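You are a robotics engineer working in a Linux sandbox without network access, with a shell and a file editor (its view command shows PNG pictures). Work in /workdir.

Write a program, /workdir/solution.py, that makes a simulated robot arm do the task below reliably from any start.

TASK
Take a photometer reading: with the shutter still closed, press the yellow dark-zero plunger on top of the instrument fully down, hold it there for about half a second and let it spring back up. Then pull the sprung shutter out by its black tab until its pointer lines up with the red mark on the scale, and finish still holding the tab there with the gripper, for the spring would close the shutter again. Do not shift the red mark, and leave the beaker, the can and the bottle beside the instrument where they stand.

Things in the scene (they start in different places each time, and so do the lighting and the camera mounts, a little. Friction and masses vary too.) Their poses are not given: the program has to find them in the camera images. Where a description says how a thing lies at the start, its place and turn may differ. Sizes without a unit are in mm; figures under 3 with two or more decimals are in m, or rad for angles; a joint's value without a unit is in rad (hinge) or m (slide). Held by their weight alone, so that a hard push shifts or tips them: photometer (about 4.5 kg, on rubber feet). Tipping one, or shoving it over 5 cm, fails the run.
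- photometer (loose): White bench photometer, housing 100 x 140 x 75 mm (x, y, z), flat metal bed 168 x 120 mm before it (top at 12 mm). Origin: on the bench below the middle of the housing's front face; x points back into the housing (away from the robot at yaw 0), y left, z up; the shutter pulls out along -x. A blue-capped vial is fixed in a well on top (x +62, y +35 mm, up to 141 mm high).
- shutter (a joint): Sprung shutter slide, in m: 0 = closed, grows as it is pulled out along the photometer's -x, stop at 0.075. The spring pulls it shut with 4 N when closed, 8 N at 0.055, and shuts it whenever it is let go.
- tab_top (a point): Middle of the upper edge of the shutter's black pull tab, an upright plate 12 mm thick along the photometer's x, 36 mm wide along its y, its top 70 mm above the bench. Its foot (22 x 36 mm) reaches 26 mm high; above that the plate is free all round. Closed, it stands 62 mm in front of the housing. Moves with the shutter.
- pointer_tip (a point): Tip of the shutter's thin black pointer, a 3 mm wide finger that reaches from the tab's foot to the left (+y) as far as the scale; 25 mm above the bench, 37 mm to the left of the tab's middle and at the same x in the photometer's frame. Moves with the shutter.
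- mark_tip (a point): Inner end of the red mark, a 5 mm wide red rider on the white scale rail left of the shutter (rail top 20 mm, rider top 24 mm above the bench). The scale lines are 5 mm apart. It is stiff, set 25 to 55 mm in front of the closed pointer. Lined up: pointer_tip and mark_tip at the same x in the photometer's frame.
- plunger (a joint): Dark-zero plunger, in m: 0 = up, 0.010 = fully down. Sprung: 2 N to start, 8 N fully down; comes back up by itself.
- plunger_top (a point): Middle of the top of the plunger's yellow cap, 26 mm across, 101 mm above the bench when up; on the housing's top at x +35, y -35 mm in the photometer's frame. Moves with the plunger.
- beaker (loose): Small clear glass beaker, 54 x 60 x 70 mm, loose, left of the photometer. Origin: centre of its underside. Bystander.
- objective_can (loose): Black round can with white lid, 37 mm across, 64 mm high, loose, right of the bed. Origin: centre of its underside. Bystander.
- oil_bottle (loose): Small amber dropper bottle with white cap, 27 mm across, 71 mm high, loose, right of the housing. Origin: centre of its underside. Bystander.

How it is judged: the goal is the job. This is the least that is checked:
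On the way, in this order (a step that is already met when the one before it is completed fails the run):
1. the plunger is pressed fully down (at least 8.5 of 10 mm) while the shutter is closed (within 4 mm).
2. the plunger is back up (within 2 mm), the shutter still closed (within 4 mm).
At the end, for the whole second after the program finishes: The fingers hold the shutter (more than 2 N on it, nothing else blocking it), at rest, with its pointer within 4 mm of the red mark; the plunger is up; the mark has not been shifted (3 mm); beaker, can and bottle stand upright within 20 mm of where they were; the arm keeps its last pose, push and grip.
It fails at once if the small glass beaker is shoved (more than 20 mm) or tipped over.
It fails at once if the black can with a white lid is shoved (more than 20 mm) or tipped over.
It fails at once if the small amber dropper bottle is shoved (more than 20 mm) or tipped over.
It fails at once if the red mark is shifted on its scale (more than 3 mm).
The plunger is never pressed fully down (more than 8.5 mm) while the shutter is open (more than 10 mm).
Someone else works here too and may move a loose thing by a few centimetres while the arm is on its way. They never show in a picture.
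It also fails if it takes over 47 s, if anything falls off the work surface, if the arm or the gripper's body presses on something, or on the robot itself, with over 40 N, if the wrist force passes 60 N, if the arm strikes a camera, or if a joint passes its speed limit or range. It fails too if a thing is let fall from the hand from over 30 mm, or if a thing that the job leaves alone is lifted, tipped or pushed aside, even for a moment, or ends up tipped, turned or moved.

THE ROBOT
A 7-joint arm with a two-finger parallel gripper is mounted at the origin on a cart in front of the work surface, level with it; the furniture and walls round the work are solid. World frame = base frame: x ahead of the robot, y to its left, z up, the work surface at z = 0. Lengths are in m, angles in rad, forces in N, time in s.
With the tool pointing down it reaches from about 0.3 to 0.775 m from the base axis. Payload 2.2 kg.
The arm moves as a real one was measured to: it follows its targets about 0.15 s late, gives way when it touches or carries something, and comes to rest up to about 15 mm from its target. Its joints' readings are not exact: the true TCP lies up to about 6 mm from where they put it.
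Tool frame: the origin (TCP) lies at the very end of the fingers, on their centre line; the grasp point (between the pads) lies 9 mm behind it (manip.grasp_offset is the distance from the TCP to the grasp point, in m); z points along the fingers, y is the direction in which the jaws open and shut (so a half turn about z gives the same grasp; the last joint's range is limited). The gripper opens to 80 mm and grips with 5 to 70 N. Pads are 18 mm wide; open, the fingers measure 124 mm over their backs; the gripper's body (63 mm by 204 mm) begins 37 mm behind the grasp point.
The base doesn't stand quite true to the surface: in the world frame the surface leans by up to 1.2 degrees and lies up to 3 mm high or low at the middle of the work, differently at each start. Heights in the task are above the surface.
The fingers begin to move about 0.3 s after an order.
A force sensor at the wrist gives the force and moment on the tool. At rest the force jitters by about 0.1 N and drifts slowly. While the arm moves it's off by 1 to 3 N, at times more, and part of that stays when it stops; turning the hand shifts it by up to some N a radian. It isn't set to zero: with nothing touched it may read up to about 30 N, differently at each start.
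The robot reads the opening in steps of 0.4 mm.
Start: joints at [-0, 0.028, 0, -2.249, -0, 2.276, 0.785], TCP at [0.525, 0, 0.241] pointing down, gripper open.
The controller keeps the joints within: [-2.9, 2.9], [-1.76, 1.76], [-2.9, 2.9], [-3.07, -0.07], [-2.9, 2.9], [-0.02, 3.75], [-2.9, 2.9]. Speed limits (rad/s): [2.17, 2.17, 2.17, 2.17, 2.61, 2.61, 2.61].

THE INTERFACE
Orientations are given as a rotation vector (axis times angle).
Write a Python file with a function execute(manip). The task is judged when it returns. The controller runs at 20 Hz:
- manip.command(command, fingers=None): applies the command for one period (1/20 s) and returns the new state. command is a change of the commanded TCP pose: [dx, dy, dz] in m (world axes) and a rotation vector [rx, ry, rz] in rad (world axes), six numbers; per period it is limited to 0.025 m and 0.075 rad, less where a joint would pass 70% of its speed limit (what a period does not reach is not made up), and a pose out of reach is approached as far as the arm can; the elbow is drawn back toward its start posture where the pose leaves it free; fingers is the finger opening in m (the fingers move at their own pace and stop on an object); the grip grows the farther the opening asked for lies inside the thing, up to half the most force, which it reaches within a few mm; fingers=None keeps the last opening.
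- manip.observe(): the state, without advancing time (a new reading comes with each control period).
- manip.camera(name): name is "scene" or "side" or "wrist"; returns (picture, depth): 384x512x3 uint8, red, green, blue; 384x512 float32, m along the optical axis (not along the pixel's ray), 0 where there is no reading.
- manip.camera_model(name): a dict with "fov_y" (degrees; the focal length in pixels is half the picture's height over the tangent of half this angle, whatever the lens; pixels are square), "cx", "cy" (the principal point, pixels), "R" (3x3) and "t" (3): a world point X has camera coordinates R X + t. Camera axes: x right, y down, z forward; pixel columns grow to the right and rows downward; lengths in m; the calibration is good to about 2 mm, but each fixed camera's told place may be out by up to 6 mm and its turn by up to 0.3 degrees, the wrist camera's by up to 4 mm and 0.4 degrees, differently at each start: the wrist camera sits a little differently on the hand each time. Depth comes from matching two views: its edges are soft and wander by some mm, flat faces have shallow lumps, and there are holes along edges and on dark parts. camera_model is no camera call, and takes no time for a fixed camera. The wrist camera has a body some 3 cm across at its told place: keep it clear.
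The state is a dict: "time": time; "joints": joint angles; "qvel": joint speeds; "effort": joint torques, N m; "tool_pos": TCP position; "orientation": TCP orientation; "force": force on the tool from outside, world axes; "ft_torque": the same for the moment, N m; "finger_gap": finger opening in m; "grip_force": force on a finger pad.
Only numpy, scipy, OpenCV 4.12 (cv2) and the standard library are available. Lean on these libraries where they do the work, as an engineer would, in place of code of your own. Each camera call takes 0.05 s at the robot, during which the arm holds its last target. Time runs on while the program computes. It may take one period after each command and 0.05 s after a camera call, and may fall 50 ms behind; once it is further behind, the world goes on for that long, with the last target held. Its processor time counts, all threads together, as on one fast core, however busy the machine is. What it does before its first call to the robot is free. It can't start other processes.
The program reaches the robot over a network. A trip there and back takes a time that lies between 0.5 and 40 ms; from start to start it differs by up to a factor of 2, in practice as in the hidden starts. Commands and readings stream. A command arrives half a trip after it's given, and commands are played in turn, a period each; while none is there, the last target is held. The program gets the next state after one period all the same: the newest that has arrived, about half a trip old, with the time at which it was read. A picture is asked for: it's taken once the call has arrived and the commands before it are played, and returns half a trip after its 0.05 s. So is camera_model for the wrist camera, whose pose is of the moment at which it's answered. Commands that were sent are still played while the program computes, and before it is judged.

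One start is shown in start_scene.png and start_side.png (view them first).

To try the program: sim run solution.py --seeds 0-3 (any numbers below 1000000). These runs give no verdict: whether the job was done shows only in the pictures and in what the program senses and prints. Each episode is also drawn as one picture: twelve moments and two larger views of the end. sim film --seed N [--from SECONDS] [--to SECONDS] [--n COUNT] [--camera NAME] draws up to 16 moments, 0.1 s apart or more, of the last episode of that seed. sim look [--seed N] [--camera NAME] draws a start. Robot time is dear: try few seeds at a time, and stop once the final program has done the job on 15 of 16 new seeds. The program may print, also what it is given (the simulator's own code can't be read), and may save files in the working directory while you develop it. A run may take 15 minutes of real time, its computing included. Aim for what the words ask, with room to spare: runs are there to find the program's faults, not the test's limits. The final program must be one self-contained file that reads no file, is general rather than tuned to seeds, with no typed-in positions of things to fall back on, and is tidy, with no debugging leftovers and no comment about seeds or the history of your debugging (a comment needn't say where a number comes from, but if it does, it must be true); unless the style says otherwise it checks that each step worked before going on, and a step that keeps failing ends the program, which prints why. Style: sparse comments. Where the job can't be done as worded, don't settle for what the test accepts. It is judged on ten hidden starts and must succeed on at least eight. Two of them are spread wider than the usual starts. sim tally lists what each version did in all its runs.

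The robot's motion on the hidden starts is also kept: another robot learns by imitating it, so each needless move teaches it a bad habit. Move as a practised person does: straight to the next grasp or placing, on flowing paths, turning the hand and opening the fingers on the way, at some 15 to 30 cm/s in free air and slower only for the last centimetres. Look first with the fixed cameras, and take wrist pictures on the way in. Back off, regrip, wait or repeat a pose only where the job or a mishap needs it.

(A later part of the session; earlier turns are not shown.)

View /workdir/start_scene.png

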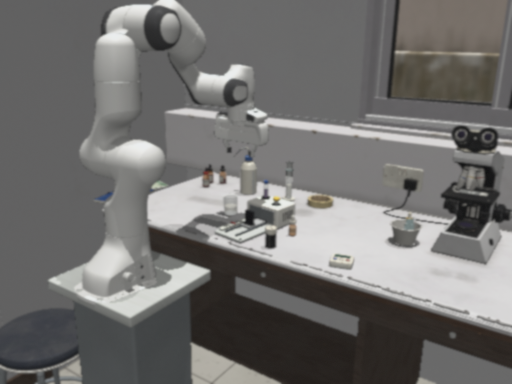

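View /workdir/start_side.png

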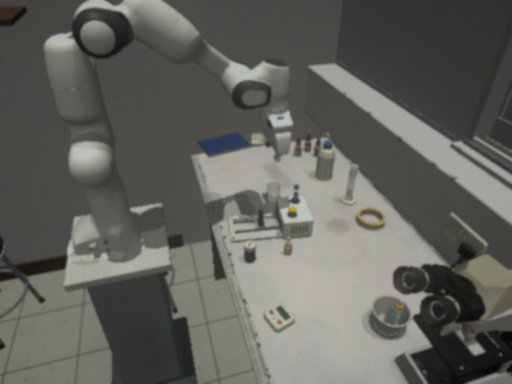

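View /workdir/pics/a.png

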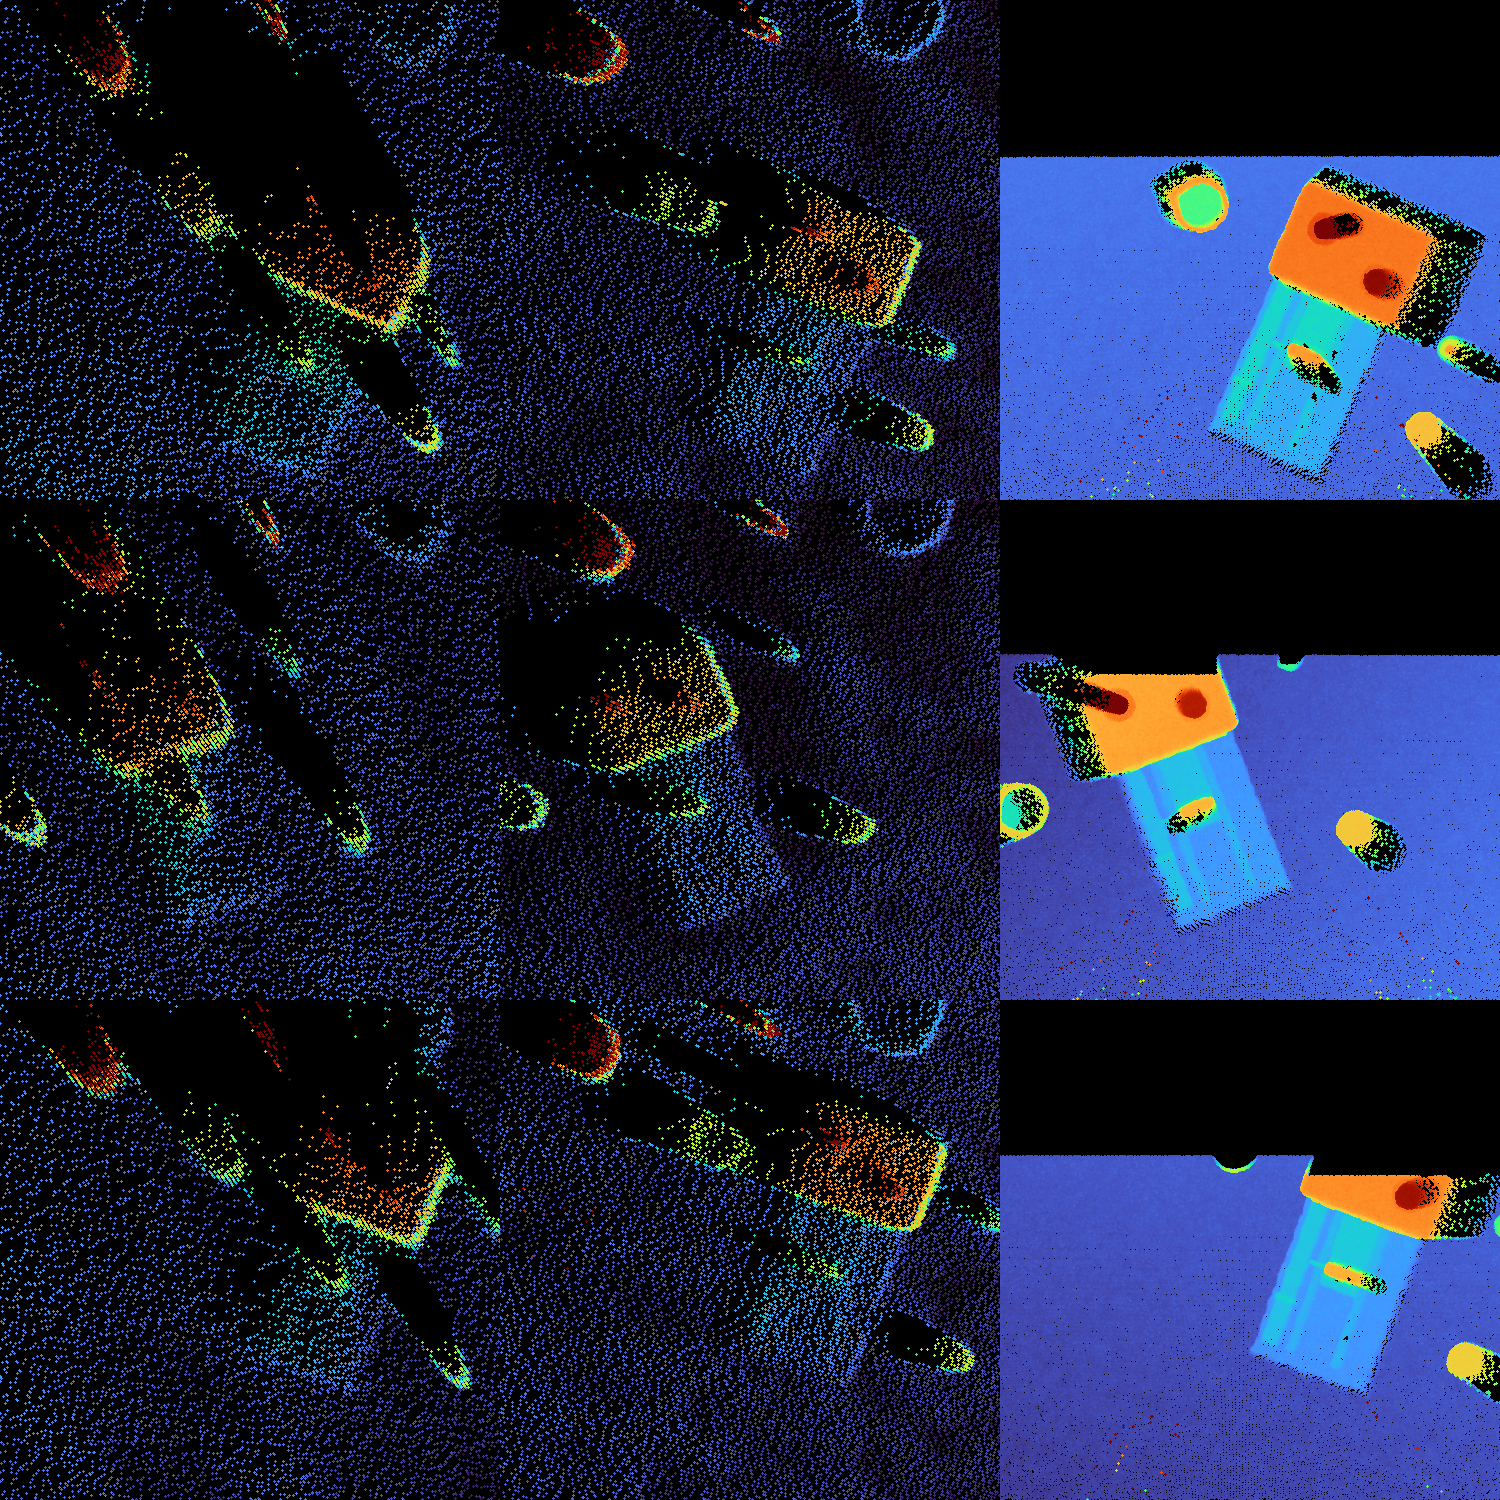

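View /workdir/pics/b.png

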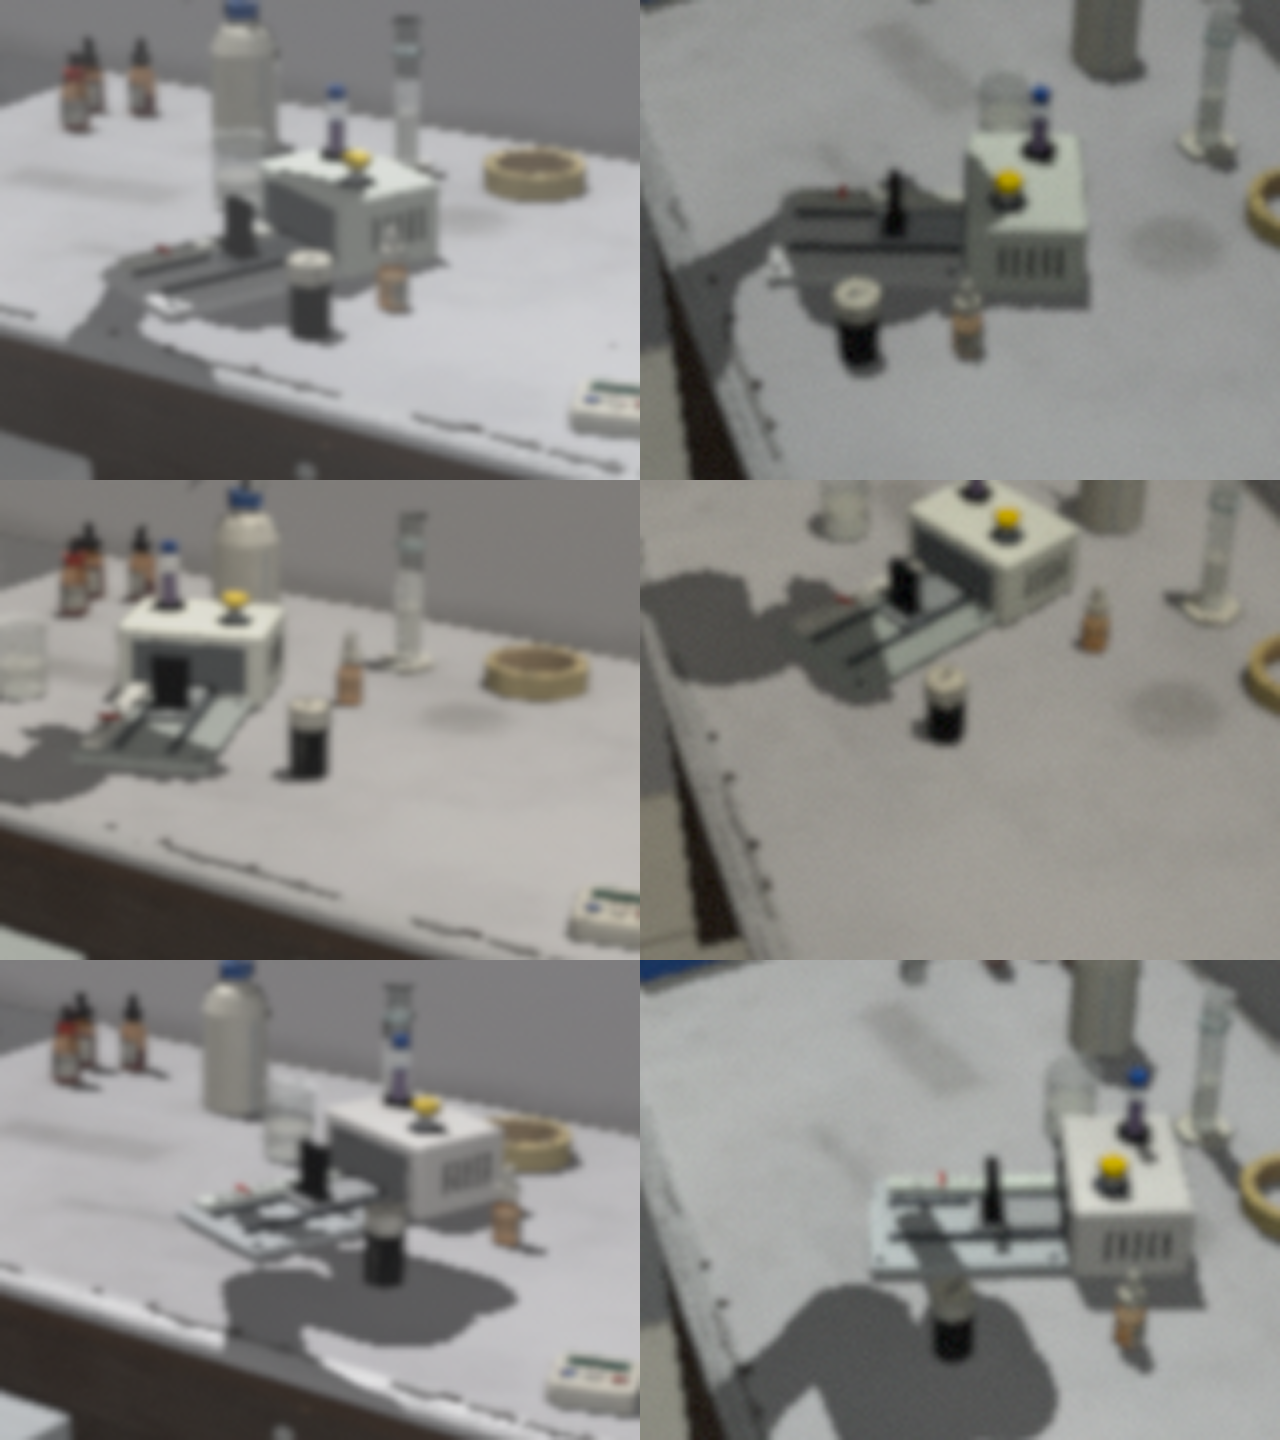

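```bash
cd /workdir; cat > v3.py <<'E'
import pickle,numpy as np,cv2
from scipy.spatial.transform import Rotation as Rot
np.set_printoptions(precision=1,suppress=True)
D=[pickle.load(open(f'data/s{i}.pkl','rb')) for i in range(8)]
def cloud(d,n):
    (p,z),m=d[n]; f=192/np.tan(np.radians(m['fov_y'])/2)
    v,u=np.mgrid[:384,:512]
    X=np.dstack([(u-m['cx'])/f*z,(v-m['cy'])/f*z,z])
    return (X-m['t'])@m['R'],z>0,p
o=[]
for d in D:
    X,ok,p=cloud(d,'wrist'); s=d['state']
    T=(X-s['tool_pos'])@Rot.from_rotvec(s['orientation']).as_matrix()*1000
    im=np.zeros((400,700,3),'u1')
    k=ok&(T[...,2]<15)&(T[...,2]>-45)&(abs(T[...,0])<30)
    P=T[k]
    for q in P:
        cv2.circle(im,(int(350+q[1]*5),int(250+q[2]*5)),0,(255,255,255),-1)
        cv2.circle(im,(int(350+q[0]*5),int(250+q[2]*5)),0,(0,255,255),-1)
    cv2.line(im,(0,250),(700,250),(0,0,255));cv2.line(im,(350,0),(350,400),(0,0,255))
    for y in(150,550):cv2.line(im,(y,0),(y,400),(0,0,255))
    o.append(im)
    for n in ('scene','side','wrist'):
        X,ok,p=cloud(d,n);h=cv2.cvtColor(p,cv2.COLOR_RGB2HSV)
        y=(h[...,0]>18)&(h[...,0]<36)&(h[...,1]>130)&(h[...,2]>50)&ok&(X[...,2]>.05)&(X[...,2]<.13)
        print(n,y.sum(),np.median(X[y],0)*1000,np.median(h[y],0),end=' | ')
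    print()
cv2.imwrite('pics/a.png',np.vstack([np.hstack(o[i:i+2]) for i in (0,2,4,6)]))
X,ok,p=cloud(D[0],'side')
for c in ((.83,-.02),(.80,.16)):
    k=ok&(np.hypot(X[...,0]-c[0],X[...,1]-c[1])<.05)&(X[...,2]>.1);print(np.percentile(X[k],[1,50,99],axis=0)*1000)
cv2.imwrite('pics/b.png',np.hstack([cv2.resize(D[i]['wrist'][0][0][a:a+170,b:b+130],None,fx=5,fy=5,interpolation=cv2.INTER_CUBIC) for i,a,b in((3,100,210),(5,50,160))])[...,::-1])
E
python3 v3.py
```

View /workdir/pics/a.png

View /workdir/pics/b.png

```text
scene 0 [nan nan nan] [nan nan nan] | side 59 [ 667.3 -524.5   70.8] [ 24. 189. 124.] | wrist 732 [ 568.8 -124.5  106. ] [ 26. 163. 149.] | 
scene 8 [658.2  74.8  90.9] [ 24. 152. 189.] | side 48 [ 677.1 -537.5   74. ] [ 23.  196.5 130.5] | wrist 796 [645.4  56.4 100. ] [ 25. 135. 168.] | 
scene 5 [ 658.5 -139.5   92.6] [ 24. 146. 155.] | side 58 [ 673.7 -519.9   74.3] [ 23. 185. 132.] | wrist 1170 [ 653.4 -156.2  103.1] [ 25. 168. 148.] | 
scene 4 [599.5 -34.   87.3] [ 23.5 142.  130.5] | side 56 [ 674.  -524.5   74. ] [ 23.  183.  123.5] | wrist 744 [588.6 -52.3 103.3] [ 25. 152. 173.] | 
scene 7 [651.2 -92.4  89.6] [ 24. 139. 181.] | side 50 [ 663.  -523.9   88.3] [ 24.  172.5 123. ] | wrist 910 [ 635.3 -114.7  102.4] [ 31. 145. 142.] | 
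scene 4 [663.7  12.1  86.1] [ 25. 145. 188.] | side 54 [ 671.9 -543.    73.3] [ 23.  195.5 134. ] | wrist 970 [653.2 -14.1 100.6] [ 31. 137. 160.] | 
scene 5 [ 680.8 -154.4   90.1] [ 24. 133. 197.] | side 62 [ 665.6 -183.3   83.3] [ 24. 192. 125.] | wrist 341 [ 650.2 -175.9  105.8] [ 24. 176. 101.] | 
scene 4 [627.5  79.   95.6] [ 25.  136.5 186. ] | side 36 [ 667.5 -526.4   76.2] [ 23.  159.  151.5] | wrist 915 [626.   66.9 104. ] [ 30. 148. 153.] | 
[[808.2 -29.4 100.9]
 [815.  -20.7 124. ]
 [849.4  14.  142.8]]
[[768.7 124.1 100.7]
 [791.  148.7 121.3]
 [827.1 202.3 154.1]]
numpy/_core/fromnumeric.py:3860: RuntimeWarning: Mean of empty slice.
  return _methods._mean(a, axis=axis, dtype=dtype,
numpy/_core/_methods.py:136: RuntimeWarning: invalid value encountered in divide
  ret = um.true_divide(
```

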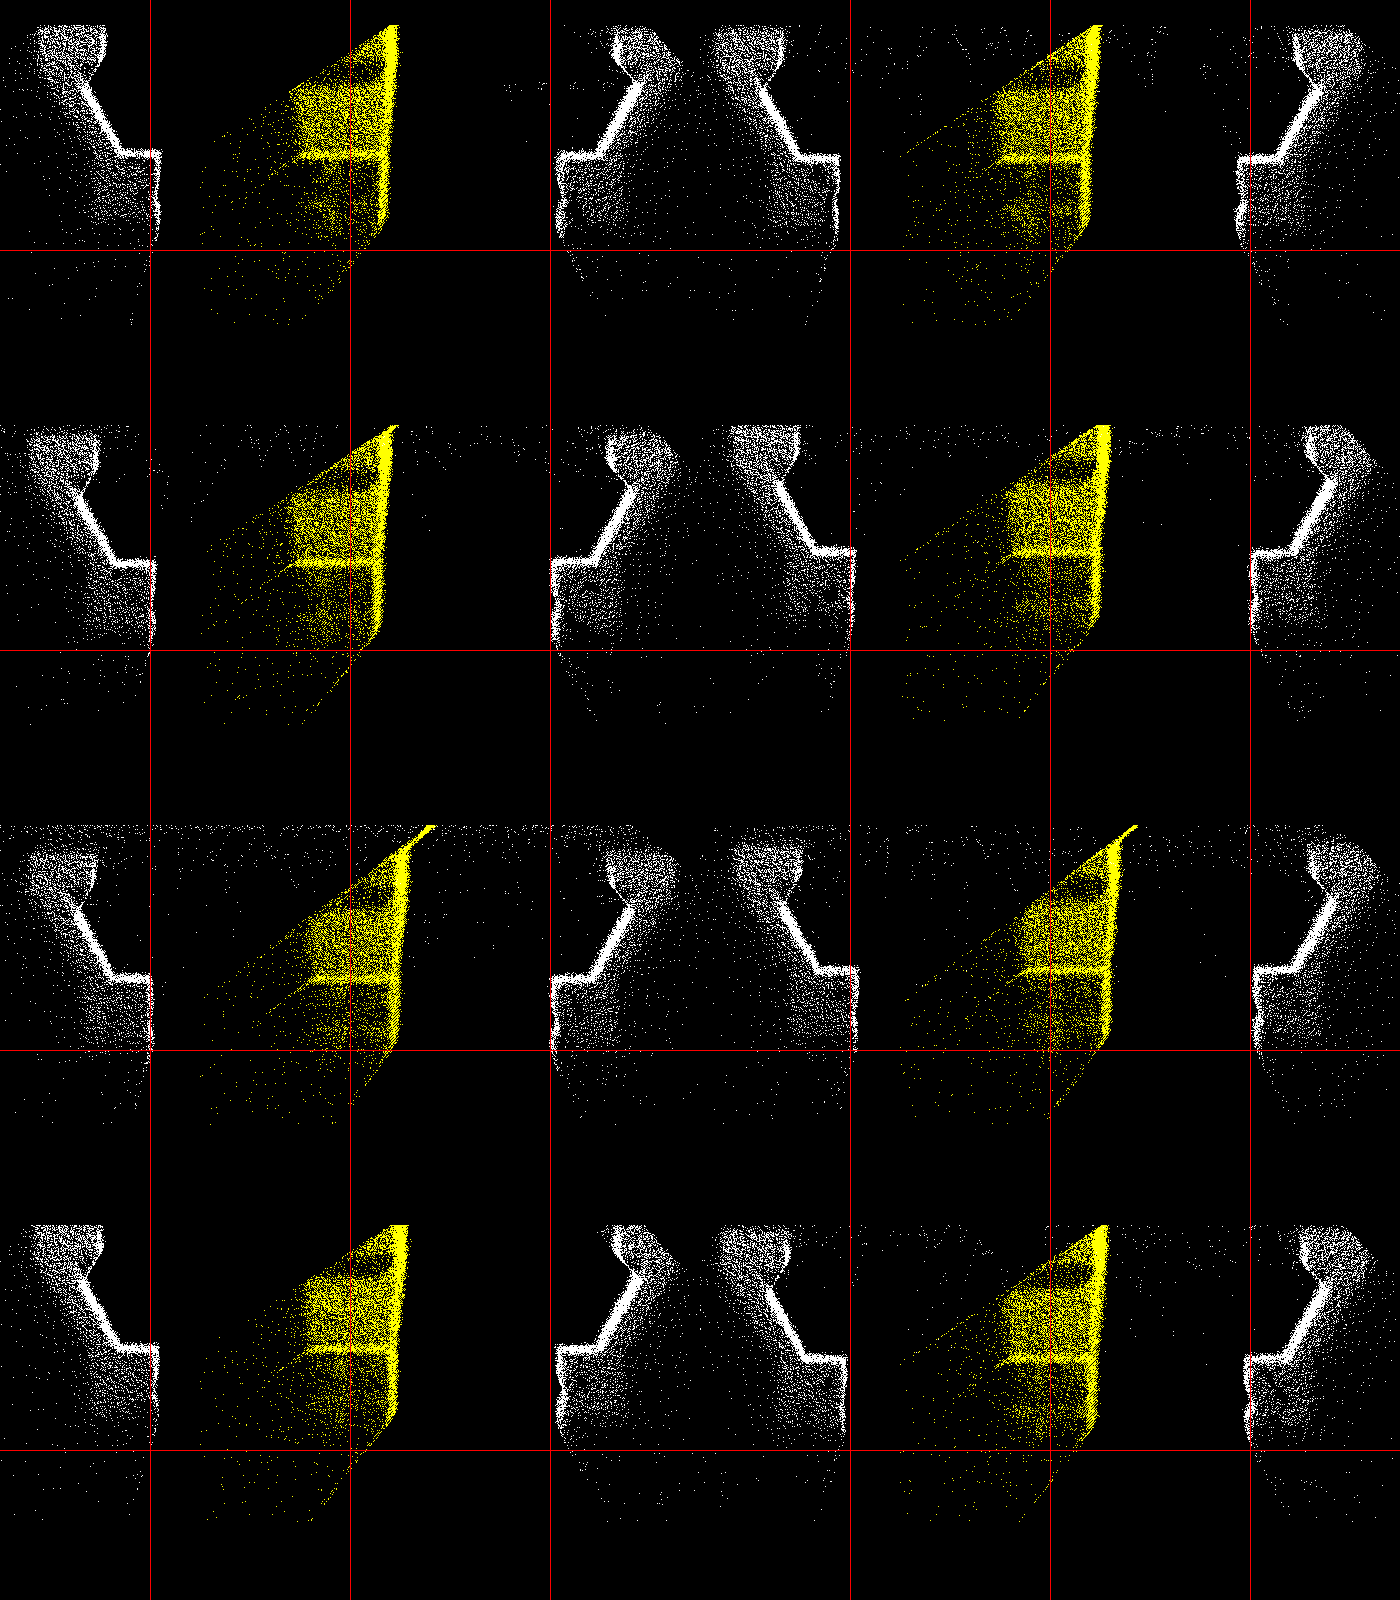

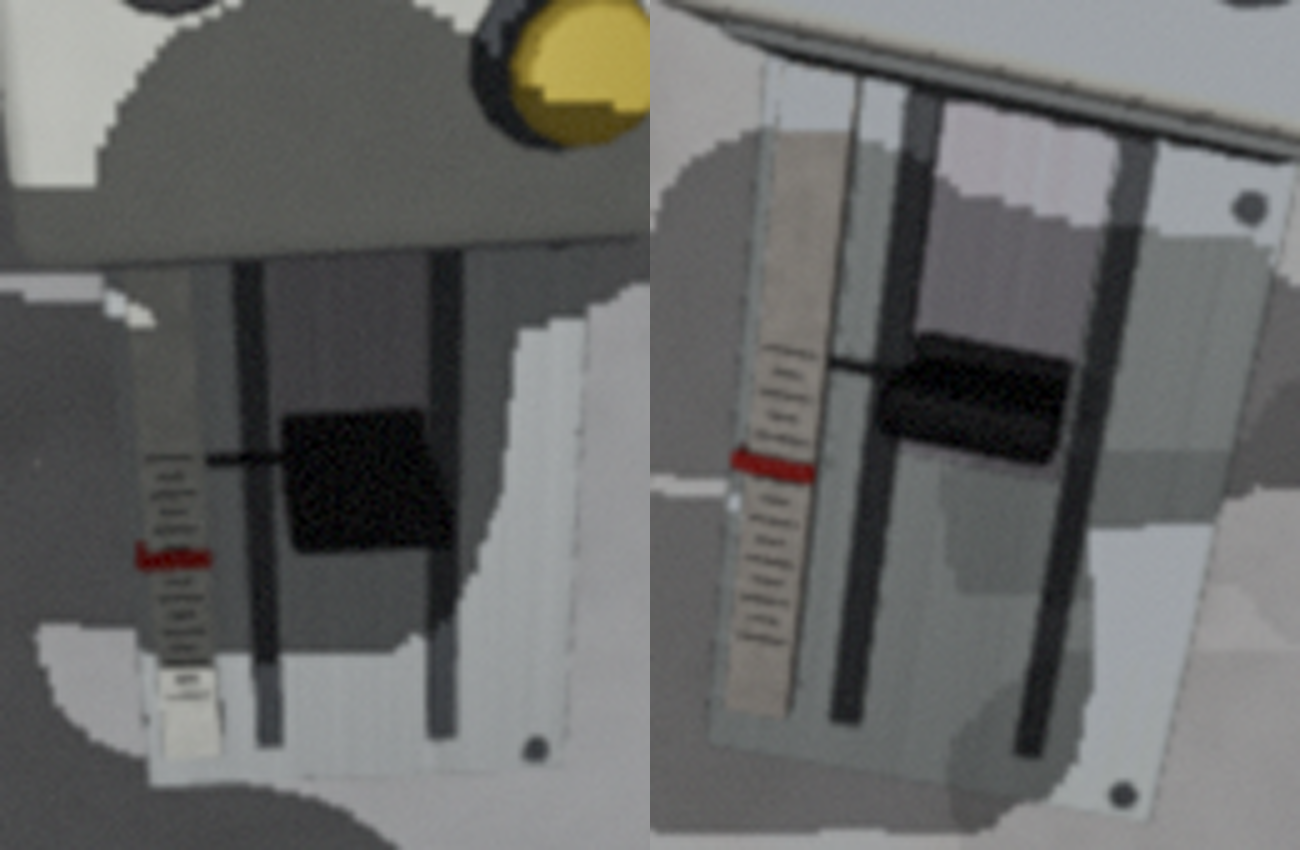

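```bash
cd /workdir; cat > percep.py <<'E'
"""Photometer reading: press the dark-zero plunger, then hold the shutter open at the red mark."""
import cv2
import numpy as np
from scipy.optimize import least_squares
from scipy.spatial.transform import Rotation

cv2.setNumThreads(1)

DT = 0.05
UP = np.array([0.0, 0.0, 1.0])

# Photometer frame, m.
HOUSING_MID = np.array([0.050, 0.0])
HOUSING_HALF = np.array([0.050, 0.070])
HOUSING_TOP = 0.075
CAP = np.array([0.035, -0.035, 0.101])
TAB_X = -0.062
TAB_WIDTH = 0.036
SCALE_Z = 0.0245

PAD_FRONT = 0.009


class Failure(Exception):
    pass


def turn(angle):
    return Rotation.from_rotvec([0.0, 0.0, angle]).as_matrix()


class Frame:
    def __init__(self, R, p):
        self.R, self.p = R, p

    def world(self, x):
        return np.asarray(x) @ self.R.T + self.p

    def local(self, x):
        return (np.asarray(x) - self.p) @ self.R

    def moved(self, shift, yaw=0.0):
        return Frame(self.R @ turn(yaw), self.world(shift))


class View:
    """A colour and depth picture, with the camera's frame."""

    def __init__(self, picture, model, frame=None):
        self.rgb, depth = picture
        self.depth = cv2.medianBlur(depth, 3)
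        self.frame = frame or Frame(model["R"].T, -model["R"].T @ model["t"])
        f = depth.shape[0] / 2 / np.tan(np.radians(model["fov_y"]) / 2)
        self.K = np.array([[f, 0, model["cx"]], [0, f, model["cy"]], [0, 0, 1]])

    def points(self, frame=None, step=1):
        """The picture's points in `frame` (default: world); NaN where there is no depth."""
        R, p = self.frame.R, self.frame.p
        if frame:
            R, p = frame.R.T @ R, frame.local(p)
        z = self.depth[::step, ::step]
        z = np.where(z > 0, z, np.float32("nan"))
        v, u = np.indices(z.shape, np.float32) * step
        M = np.column_stack([R @ np.linalg.inv(self.K), p])
        return cv2.transform(cv2.merge([u * z, v * z, z]), M)

    def yellow(self):
        return cv2.inRange(cv2.cvtColor(self.rgb, cv2.COLOR_RGB2HSV), (18, 110, 40), (38, 255, 255))

    def overhead(self, frame, corner, size, pitch):
        """The picture laid flat on a level plane of `frame`: columns along x, rows along y."""
        axes = self.frame.R.T @ frame.R[:, :2] * pitch
        H = self.K @ np.column_stack([axes, self.frame.local(frame.world(corner))])
        flat = cv2.warpPerspective(self.rgb, H, size, flags=cv2.INTER_LINEAR | cv2.WARP_INVERSE_MAP)
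        return flat.astype(float)


def find_bench(view):
    points = view.points(step=6).reshape(-1, 3)
    points = points[np.abs(points[:, 2]) < 0.025]
    A = np.column_stack([points[:, :2], np.ones(len(points))])
    fit = least_squares(lambda c: A @ c - points[:, 2], np.zeros(3), lambda c: A, loss="cauchy", f_scale=0.001).x
    tilt = Rotation.align_vectors([[-fit[0], -fit[1], 1.0]], [UP])[0]
    return Frame(tilt.as_matrix(), fit[2] * UP)


def outside_housing(xy):
    """Signed distance from the housing's outline."""
    return (np.abs(xy - HOUSING_MID) - HOUSING_HALF).max(axis=-1)


def match_housing(points, yaws, reach, cell=0.004):
    """Best (score, shift, yaw) of the housing's top among `points`, turning about the cap."""
    half = 0.140
    n, m = round(half / cell), round(reach / cell)
    index = np.rint((points[:, :2] - CAP[:2]) / cell) + n + m
    keep = ((index >= 0) & (index <= 2 * (n + m))).all(axis=1) & (points[:, 2] < HOUSING_TOP + 0.012)
    height = np.full((2 * (n + m) + 1,) * 2, -1, np.float32)
    np.maximum.at(height, tuple(index[keep].astype(int).T), points[keep, 2])
    evidence = (height > HOUSING_TOP - 0.015).astype(np.float32) - ((height > -1) & (height < HOUSING_TOP - 0.030))
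    grid = np.moveaxis(np.mgrid[-n:n + 1, -n:n + 1], 0, -1) * cell
    best = (-np.inf,)
    for yaw in yaws:
        distance = outside_housing(grid @ turn(yaw)[:2, :2] + CAP[:2])
        template = 2 * (distance < 0).astype(np.float32) - (distance < 0.012)
        _, score, _, (j, i) = cv2.minMaxLoc(cv2.matchTemplate(evidence, template, cv2.TM_CCORR))
        if score > best[0]:
            shift = CAP - turn(yaw) @ CAP + cell * np.array([i - m, j - m, 0])
            best = (score, shift, yaw)
    return best[0] * cell ** 2 / (4 * HOUSING_HALF.prod()), best[1], best[2]


def find_photometer(views, bench):
    """Rough frame: the yellow spot at cap height that has the housing round it."""
    clouds = [view.points(bench) for view in views]
    cloud = np.vstack([c[(c[..., 2] > -0.02) & (c[..., 2] < 0.09)] for c in clouds])
    spots = []
    for view, points in zip(views, clouds):
        eye = bench.local(view.frame.p)
        high = np.abs(points[..., 2] - 0.095) < 0.03
        count, labels, stats, _ = cv2.connectedComponentsWithStats(view.yellow() * high)
        for k in range(1, count):
            if stats[k, cv2.CC_STAT_AREA] >= 4:
                ray = points[labels == k].mean(axis=0) - eye
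                spot = eye + ray * (CAP[2] - 0.004 - eye[2]) / ray[2]
                if np.hypot(*spot[:2]) < 0.85 and all(np.linalg.norm(spot - s) > 0.02 for s in spots):
                    spots.append(spot)
    best, found = 0.35, None
    for spot in spots:
        guess = bench.moved((spot - CAP) * [1, 1, 0])
        near = guess.local(bench.world(cloud[np.abs(cloud - spot).max(axis=1) < 0.17]))
        score, shift, yaw = match_housing(near, np.radians(np.arange(-90, 91, 5)), 0.015, cell=0.005)
        if score > best:
            best, found = score, guess.moved(shift, yaw)
    return found


def track_photometer(view, frame):
    """The frame refitted to the outline of the housing's top in a wrist picture, or None."""
    points = view.points(frame, step=2)
    near = (outside_housing(points[..., :2]) < 0.02) & (np.abs(points[..., 2] - HOUSING_TOP) < 0.015)
    if near.sum() < 300:
        return None
    rise = UP * (np.median(points[near, 2]) - HOUSING_TOP)
    points -= rise
    _, shift, yaw = match_housing(points[::2, ::2].reshape(-1, 3), np.radians(np.arange(-24, 25, 4)), 0.06)
    frame = frame.moved(rise + shift, yaw)

    points = view.points(frame)
    z = points[..., 2]
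    top = (np.abs(z - HOUSING_TOP) < 0.004).astype(np.uint8)
    top = cv2.morphologyEx(top, cv2.MORPH_OPEN, np.ones((5, 5), np.uint8))
    drop = cv2.dilate((z < HOUSING_TOP - 0.008).astype(np.uint8), np.ones((11, 11), np.uint8))
    rim = points[(top > cv2.erode(top, None)) & (drop > 0), :2]
    rim = rim[np.abs(outside_housing(rim)) < 0.012][::2]
    if len(rim) < 50:
        return None

    def misfit(q):
        return np.append(outside_housing((rim - q[:2]) @ turn(q[2])[:2, :2]) + RIM_INSET, q * [0.1, 0.1, 0.01])

    fit = least_squares(misfit, np.zeros(3), loss="soft_l1", f_scale=0.001, x_scale=[1, 1, 10], max_nfev=15)
    DBG.update(n=len(rim), res=np.median(np.abs(fit.fun)), mean=np.median(fit.fun))
    if np.median(np.abs(fit.fun)) > 0.002:
        return None
    return frame.moved([fit.x[0], fit.x[1], 0.0], fit.x[2])

RIM_INSET = 0.0015
DBG = {}

def cap_top(view, frame):
    """The middle of what shows of the cap's top, in the photometer's frame, or None."""
    points = view.points(frame)[cv2.erode(view.yellow(), None) > 0]
    points = points[np.linalg.norm(points - CAP, axis=1) < 0.025]
    if len(points) < 30:
        return None
    return points[points[:, 2] > np.median(points[:, 2]) - 0.002].mean(axis=0)


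def read_scale(view, frame):
    """x of the pointer and of the red mark in the photometer's frame; None for one not seen."""
    pitch, x0, y0 = 0.0005, -0.140, 0.029
    flat = view.overhead(frame, [x0, y0, SCALE_Z], (180, 56), pitch)
    r, g, b = np.moveaxis(flat, -1, 0)
    red = np.clip(r - np.maximum(g, b), 0, None)
    mark_rows = (red > 0.35 * r + 6).sum(axis=1) >= 5
    if mark_rows.sum() < 10:
        return None, None
    inner = np.flatnonzero(mark_rows)[0]

    # The camera looks from +x, so only a thing's -x edge shows without its side face.
    def far_edge(profile):
        peak = profile.argmax()
        below = np.flatnonzero(profile[:peak] < profile[peak] / 2)
        if not len(below):
            return None
        i = below[-1]
        return x0 + pitch * np.interp(profile[peak] / 2, profile[i:i + 2], [i, i + 1])

    mark = far_edge(red[inner + 3:inner + 20].mean(axis=0))
    grey = flat[max(inner - 12, 0):max(inner - 4, 4)].mean(axis=(0, 2))
    ground = cv2.morphologyEx(grey[None], cv2.MORPH_CLOSE, np.ones((1, 21), np.uint8))[0]
    dark = (ground - grey) / (ground + 10)
    pointer = far_edge(dark) if dark.max() > 0.3 else None
    DBG.update(inner=inner, dark=dark.max(), flat=flat)
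    return pointer and pointer + 0.0015, mark and mark + 0.0025


def camera_error(view, hand):
    """Where the wrist camera puts the open finger pads, less where they are, in the tool frame."""
    points = view.points(hand).reshape(-1, 3)
    x, y, z = points.T
    pads = (np.abs(x) < 0.016) & (np.abs(z + 0.010) < 0.005) & (np.abs(np.abs(y) - 0.044) < 0.012)
    left, right = y[pads & (y > 0)], y[pads & (y < 0)]
    if min(len(left), len(right)) < 30:
        return np.zeros(3)
    middle = (np.percentile(left, 20) + np.percentile(right, 80)) / 2
    return np.array([np.percentile(x[pads], 80) - PAD_FRONT, middle, 0.0])
E
cat > t1.py <<'E'
import pickle,time
from percep import *
np.set_printoptions(precision=1,suppress=True)
fl=[]
for i in range(8):
    d=pickle.load(open(f'data/s{i}.pkl','rb'))
    t=time.process_time()
    V=[View(*d[n]) for n in('side','scene','wrist')]
    b=find_bench(V[2]); t1=time.process_time()
    f=find_photometer(V,b); t2=time.process_time()
    g=track_photometer(V[2],f); t3=time.process_time()
    yaw=lambda f:np.degrees(np.arctan2(f.R[1,0],f.R[0,0])).round(1)
    h=find_photometer(V[:2],b)
    s=d['state']
    print(i,'fixed',h.p*1e3,yaw(h),'all',f.p*1e3,yaw(f),'fine',g.p*1e3,yaw(g),'ms',np.diff([t,t1,t2,t3])*1e3)
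    print('   cap',(cap_top(V[2],g)-CAP)*1e3,np.array(read_scale(V[2],g),float)*1e3,{k:round(float(v),4) for k,v in DBG.items() if k!='flat'},camera_error(V[2],Frame(Rotation.from_rotvec(s['orientation']).as_matrix(),s['tool_pos']))*1e3)
    fl.append(DBG['flat'])
cv2.imwrite('pics/a.png',cv2.resize(np.vstack([np.hstack(fl[i:i+2]) for i in(0,2,4,6)]).astype('u1'),None,fx=3,fy=3)[...,::-1])
E
python3 t1.py
```

```text
0 fixed [538.8 -84.7   5.3] -20.0 all [552.8 -78.    5.4] -25.0 fine [550.5 -80.4   5.5] -23.7 ms [ 14.6 342.8  81. ]
   cap [ 0.1  1.1 -0.3] [ -60.5 -109.9] {'n': 335.0, 'res': 0.001, 'mean': -0.001, 'inner': 17.0, 'dark': 0.4535} [-2.2  1.8  0. ]
1 fixed [590.2  65.5  -0.8] 25.0 all [591.9  74.5  -1. ] 20.0 fine [598.8  74.6  -0.7] 21.1 ms [  8.4 231.8 107.2]
   cap [-0.4  0.1 -0.1] [-61.8 -95.5] {'n': 207.0, 'res': 0.0007, 'mean': -0.0006, 'inner': 18.0, 'dark': 0.547} [-1.8 -2.3  0. ]
2 fixed [ 625.9 -104.6    1.7] -20.0 all [ 620.9 -119.6    1.7] -20.0 fine [ 634.8 -113.7    2. ] -20.1 ms [  6.6 299.5 101.4]
   cap [-1.1  0.1 -0.1] [ -61.5 -103.9] {'n': 158.0, 'res': 0.0006, 'mean': -0.0002, 'inner': 15.0, 'dark': 0.7012} [-3.3  0.7  0. ]
3 fixed [548.3 -16.4   1.5] 0.0 all [555.4 -19.6   1.7] 5.0 fine [553.3 -21.5   1.7] 3.3 ms [  7.5 318.7  93.1]
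   cap [ 0.7  1.  -0.3] [-61.9 -88.4] {'n': 290.0, 'res': 0.001, 'mean': -0.001, 'inner': 16.0, 'dark': 0.6023} [0.3 0.5 0. ]
4 fixed [596.8 -71.3   0.7] -20.0 all [596.8 -71.3   0.7] -20.0 fine [614.7 -72.2   1. ] -20.6 ms [  8.6 342.5  90.1]
   cap [-0.8  0.2 -0.1] [ -62.1 -104.7] {'n': 213.0, 'res': 0.0006, 'mean': -0.0002, 'inner': 16.0, 'dark': 0.6111} [-0.1  0.3  0. ]
5 fixed [616.1  36.2  -0.4] -10.0 all [611.1  26.2  -0.5] -10.0 fine [627.1  26.4  -0.4] -10.9 ms [  6.6 267.1 100. ]
   cap [-1.   0.3 -0.1] [-61.9 -87.8] {'n': 168.0, 'res': 0.0005, 'mean': -0.0003, 'inner': 16.0, 'dark': 0.6352} [2.4 1.2 0. ]
6 fixed [ 619.  -137.2    5.8] -5.0 all [ 614.  -142.2    5.9] -5.0 fine [ 621.  -148.1    6.3] -6.1 ms [ 14.7 796.5  75. ]
   cap [-3.6  8.9 -1.3] [ -62.6 -115.7] {'n': 127.0, 'res': 0.0003, 'mean': 0.0, 'inner': 20.0, 'dark': 0.6812} [-0.4  1.5  0. ]
7 fixed [589.6 116.2   2. ] -15.0 all [586.  108.9   2. ] -10.0 fine [601.3 109.6   2.8] -13.3 ms [  7.6 247.9  94.8]
   cap [-0.4 -0.4  0. ] [-62.5 -95.6] {'n': 203.0, 'res': 0.0005, 'mean': -0.0003, 'inner': 17.0, 'dark': 0.6542} [-0.4 -0.9  0. ]
```

```bash
cd /workdir; python3 -m cProfile -s tottime t1.py | sed -n 17,45p | cut -c1-150
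```

```text
         646077 function calls (629607 primitive calls) in 5.157 seconds

   Ordered by: internal time

   ncalls  tottime  percall  cumtime  percall filename:lineno(function)
      696    1.626    0.002    1.626    0.002 {matchTemplate}
       16    1.059    0.066    3.358    0.210 percep.py:113(find_photometer)
     2758    0.335    0.000    0.335    0.000 {method 'reduce' of 'numpy.ufunc' objects}
       24    0.194    0.008    2.176    0.091 percep.py:92(match_housing)
       80    0.149    0.002    0.149    0.002 {transform}
       72    0.132    0.002    0.132    0.002 percep.py:36(world)
       80    0.090    0.001    0.325    0.004 percep.py:56(points)
       24    0.077    0.003    0.077    0.003 {method 'at' of 'numpy.ufunc' objects}
      488    0.067    0.000    0.067    0.000 {built-in method marshal.loads}
    88/85    0.066    0.001    0.074    0.001 {built-in method _imp.create_dynamic}
      969    0.055    0.000    0.212    0.000 percep.py:87(outside_housing)
        1    0.052    0.052    0.052    0.052 {imwrite}
     1240    0.048    0.000    0.048    0.000 percep.py:28(turn)
       80    0.046    0.001    0.046    0.001 {merge}
        1    0.040    0.040    5.158    5.158 t1.py:1(<module>)
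       40    0.033    0.001    0.033    0.001 {connectedComponentsWithStats}
      104    0.024    0.000    0.028    0.000 numeric.py:1779(indices)
    88/56    0.022    0.000    0.322    0.006 {built-in method _imp.exec_dynamic}
      136    0.022    0.000    0.022    0.000 percep.py:39(local)
        8    0.021    0.003    0.045    0.006 percep.py:209(camera_error)
       17    0.020    0.001    0.020    0.001 shape_base.py:220(vstack)
        8    0.019    0.002    0.661    0.083 percep.py:138(track_photometer)
      696    0.019    0.000    0.019    0.000 {minMaxLoc}
      967    0.018    0.000    0.018    0.000 {method 'read' of '_io.BufferedReader' objects}
```

```bash
cd /workdir; python3 - <<'E'
s=open('percep.py').read()
a=s.index('def outside_housing'); b=s.index('RIM_INSET = 0.0015')
s=s[:a]+'''def outside_housing(points):
    """Signed distance from the housing's outline."""
    return np.maximum(np.abs(points[..., 0] - 0.050) - 0.050, np.abs(points[..., 1]) - 0.070)


@cache
def housing_template(degrees):
    grid = np.moveaxis(np.mgrid[-19:20, -19:20], 0, -1) * CELL
    distance = outside_housing(grid @ turn(np.radians(degrees))[:2, :2] + HOUSING_MID[:2])
    return 2 * (distance < 0).astype(np.float32) - (distance < 0.012)


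def match_housing(points, frame, turns):
    """Search round `frame` for the housing's top among `points` (given in it): (score, frame)."""
    reach = 12
    n = 19 + reach
    index = np.rint((points[:, :2] - HOUSING_MID[:2]) / CELL) + n
    z = points[:, 2]
    keep = (np.abs(index[:, 0] - n) <= n) & (np.abs(index[:, 1] - n) <= n) & (z < HOUSING_TOP + 0.012)
    evidence = np.zeros((2 * n + 1,) * 2, np.float32)
    evidence[tuple(index[keep & (z < HOUSING_TOP - 0.030)].astype(int).T)] = -1
    evidence[tuple(index[keep & (z > HOUSING_TOP - 0.015)].astype(int).T)] = 1
    scores = np.array([cv2.matchTemplate(evidence, housing_template(t), cv2.TM_CCORR) for t in turns])
    k, i, j = np.unravel_index(scores.argmax(), scores.shape)
    middle = HOUSING_MID + CELL * np.array([i - reach, j - reach, 0])
    return scores.max() / (housing_template(0) > 0).sum(), frame.moved(middle, np.radians(turns[k])).moved(-HOUSING_MID)


def find_photometer(views, bench):
    """Rough frame: the yellow spot at cap height that has the housing round it."""
    spots = []
    for view in views:
        points, eye = view.points(bench), bench.local(view.frame.p)
        mask = view.yellow() * (np.abs(points[..., 2] - 0.095) < 0.03)
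        for outline in cv2.findContours(mask, cv2.RETR_EXTERNAL, cv2.CHAIN_APPROX_NONE)[0]:
            ray = points[outline[:, 0, 1], outline[:, 0, 0]].mean(axis=0) - eye
            spot = eye + ray * (CAP[2] - 0.004 - eye[2]) / ray[2]
            if len(outline) >= 4 and np.hypot(*spot[:2]) < 0.82 and all(norm(spot - s) > 0.025 for s in spots):
                spots.append(spot)
    best, found = 0.25, None
    for spot in spots:
        guess = bench.moved((spot - CAP) * [1, 1, 0])
        cloud = np.vstack([view.points(guess, step=2).reshape(-1, 3) for view in views])
        score, frame = match_housing(cloud, guess, range(-72, 73, 6))
        if score > best and norm(frame.local(bench.world(spot)) - CAP) < 0.035:
            best, found = score, frame
    DBG.update(score=best,spots=len(spots))
    return found


def track_photometer(view, frame):
    """The frame refitted to the outline of the housing's top in a wrist picture, or None."""
    points = view.points(frame, step=4).reshape(-1, 3)
    near = (outside_housing(points) < 0.02) & (np.abs(points[:, 2] - HOUSING_TOP) < 0.015)
    if near.sum() < 100:
        return None
    rise = UP * (np.median(points[near, 2]) - HOUSING_TOP)
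    frame = match_housing(points - rise, frame.moved(rise), range(-24, 25, 6))[1]

    points = view.points(frame, step=2)
    z = points[..., 2]
    top = cv2.morphologyEx((np.abs(z - HOUSING_TOP) < 0.005).astype(np.uint8), cv2.MORPH_OPEN, None)
    drop = cv2.dilate((z < HOUSING_TOP - 0.010).astype(np.uint8), None, iterations=3)
    rim = points[(top > cv2.erode(top, None)) & (drop > 0), :2]
    rim = rim[np.abs(outside_housing(rim)) < 0.014]
    if len(rim) < 50:
        return None

    def misfit(q):
        return np.append(outside_housing((rim - q[:2]) @ turn(q[2])[:2, :2]) + RIM_INSET, q * [0.1, 0.1, 0.01])

    fit = least_squares(misfit, np.zeros(3), loss="soft_l1", f_scale=0.001, x_scale=[1, 1, 10], ftol=1e-3, max_nfev=15)
    DBG.update(n=len(rim), res=np.median(np.abs(fit.fun)), mean=np.median(fit.fun))
    if np.median(np.abs(fit.fun)) > 0.002:
        return None
    return frame.moved([fit.x[0], fit.x[1], 0.0], fit.x[2])

'''+s[b:]
s=s.replace('RIM_INSET = 0.0015','RIM_INSET = 0.002\nCELL=0.005').replace('import cv2\n','from functools import cache\n\nimport cv2\n').replace('from scipy.opt','from numpy.linalg import norm\nfrom scipy.opt')
s=s.replace('HOUSING_MID = np.array([0.050, 0.0])\nHOUSING_HALF = np.array([0.050, 0.070])','HOUSING_MID = np.array([0.050, 0.0, 0.0])')
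s=s.replace('''    return Rotation.from_rotvec([0.0, 0.0, angle]).as_matrix()''','''    return cv2.Rodrigues(UP * angle)[0]''')
s=s.replace('''        v, u = np.indices(z.shape, np.float32) * step
''','''        v, u = (i * step for i in np.indices(z.shape, np.float32, sparse=True))
''')
open('percep.py','w').write(s)
E
python3 t1.py;  python3 -m cProfile -s tottime t1.py | sed -n 17,32p | cut -c1-150
```

```text
0 fixed [546.8 -74.3   5.3] -30.0 all [549.4 -79.    5.3] -24.0 fine [550.6 -79.9   5.5] -23.8 ms [ 23.6 110.3  24.1]
   cap [ 0.2  0.7 -0.3] [ -60.5 -109.9] {'score': 0.4561, 'spots': 1.0, 'n': 332.0, 'res': 0.001, 'mean': -0.0009, 'inner': 16.0, 'dark': 0.4529} [-2.2  1.8  0. ]
  709/671    0.014    0.000    0.049    0.000 {built-in method builtins.__build_class__}
      967    0.014    0.000    0.014    0.000 {method 'read' of '_io.BufferedReader' objects}
      976    0.013    0.000    0.027    0.000 <frozen importlib._bootstrap>:304(acquire)
       28    0.013    0.000    0.013    0.000 {transform}
      241    0.012    0.000    0.012    0.000 {built-in method builtins.eval}
 1280/109    0.010    0.000    0.025    0.000 _compiler.py:37(_compile)
63432/62122    0.010    0.000    0.010    0.000 {built-in method builtins.len}
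      949    0.010    0.000    0.044    0.000 <frozen importlib._bootstrap_external>:1621(find_spec)
       28    0.009    0.000    0.009    0.000 {merge}
    37439    0.009    0.000    0.010    0.000 {built-in method builtins.isinstance}
        4    0.009    0.002    0.238    0.060 percep.py:117(find_photometer)
     1656    0.008    0.000    0.017    0.000 _docscrape.py:168(_is_at_section)
      134    0.008    0.000    0.015    0.000 inspect.py:900(cleandoc)
    510/1    0.008    0.000    1.117    1.117 {built-in method builtins.exec}
     1825    0.008    0.000    0.008    0.000 {method 'sub' of 're.Pattern' objects}
    28747    0.007    0.000    0.007    0.000 {method 'append' of 'list' objects}
Traceback (most recent call last):
  File "/workdir/t1.py", line 15, in <module>
    print(i,'fixed',h.p*1e3,yaw(h),'all',f.p*1e3,yaw(f),'fine',g.p*1e3,yaw(g),'ms',np.diff([t,t1,t2,t3])*1e3)
                    ^^^
AttributeError: 'NoneType' object has no attribute 'p'
Traceback (most recent call last):
  File "t1.py", line 15, in <module>
    print(i,'fixed',h.p*1e3,yaw(h),'all',f.p*1e3,yaw(f),'fine',g.p*1e3,yaw(g),'ms',np.diff([t,t1,t2,t3])*1e3)
                    ^^^
AttributeError: 'NoneType' object has no attribute 'p'
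```

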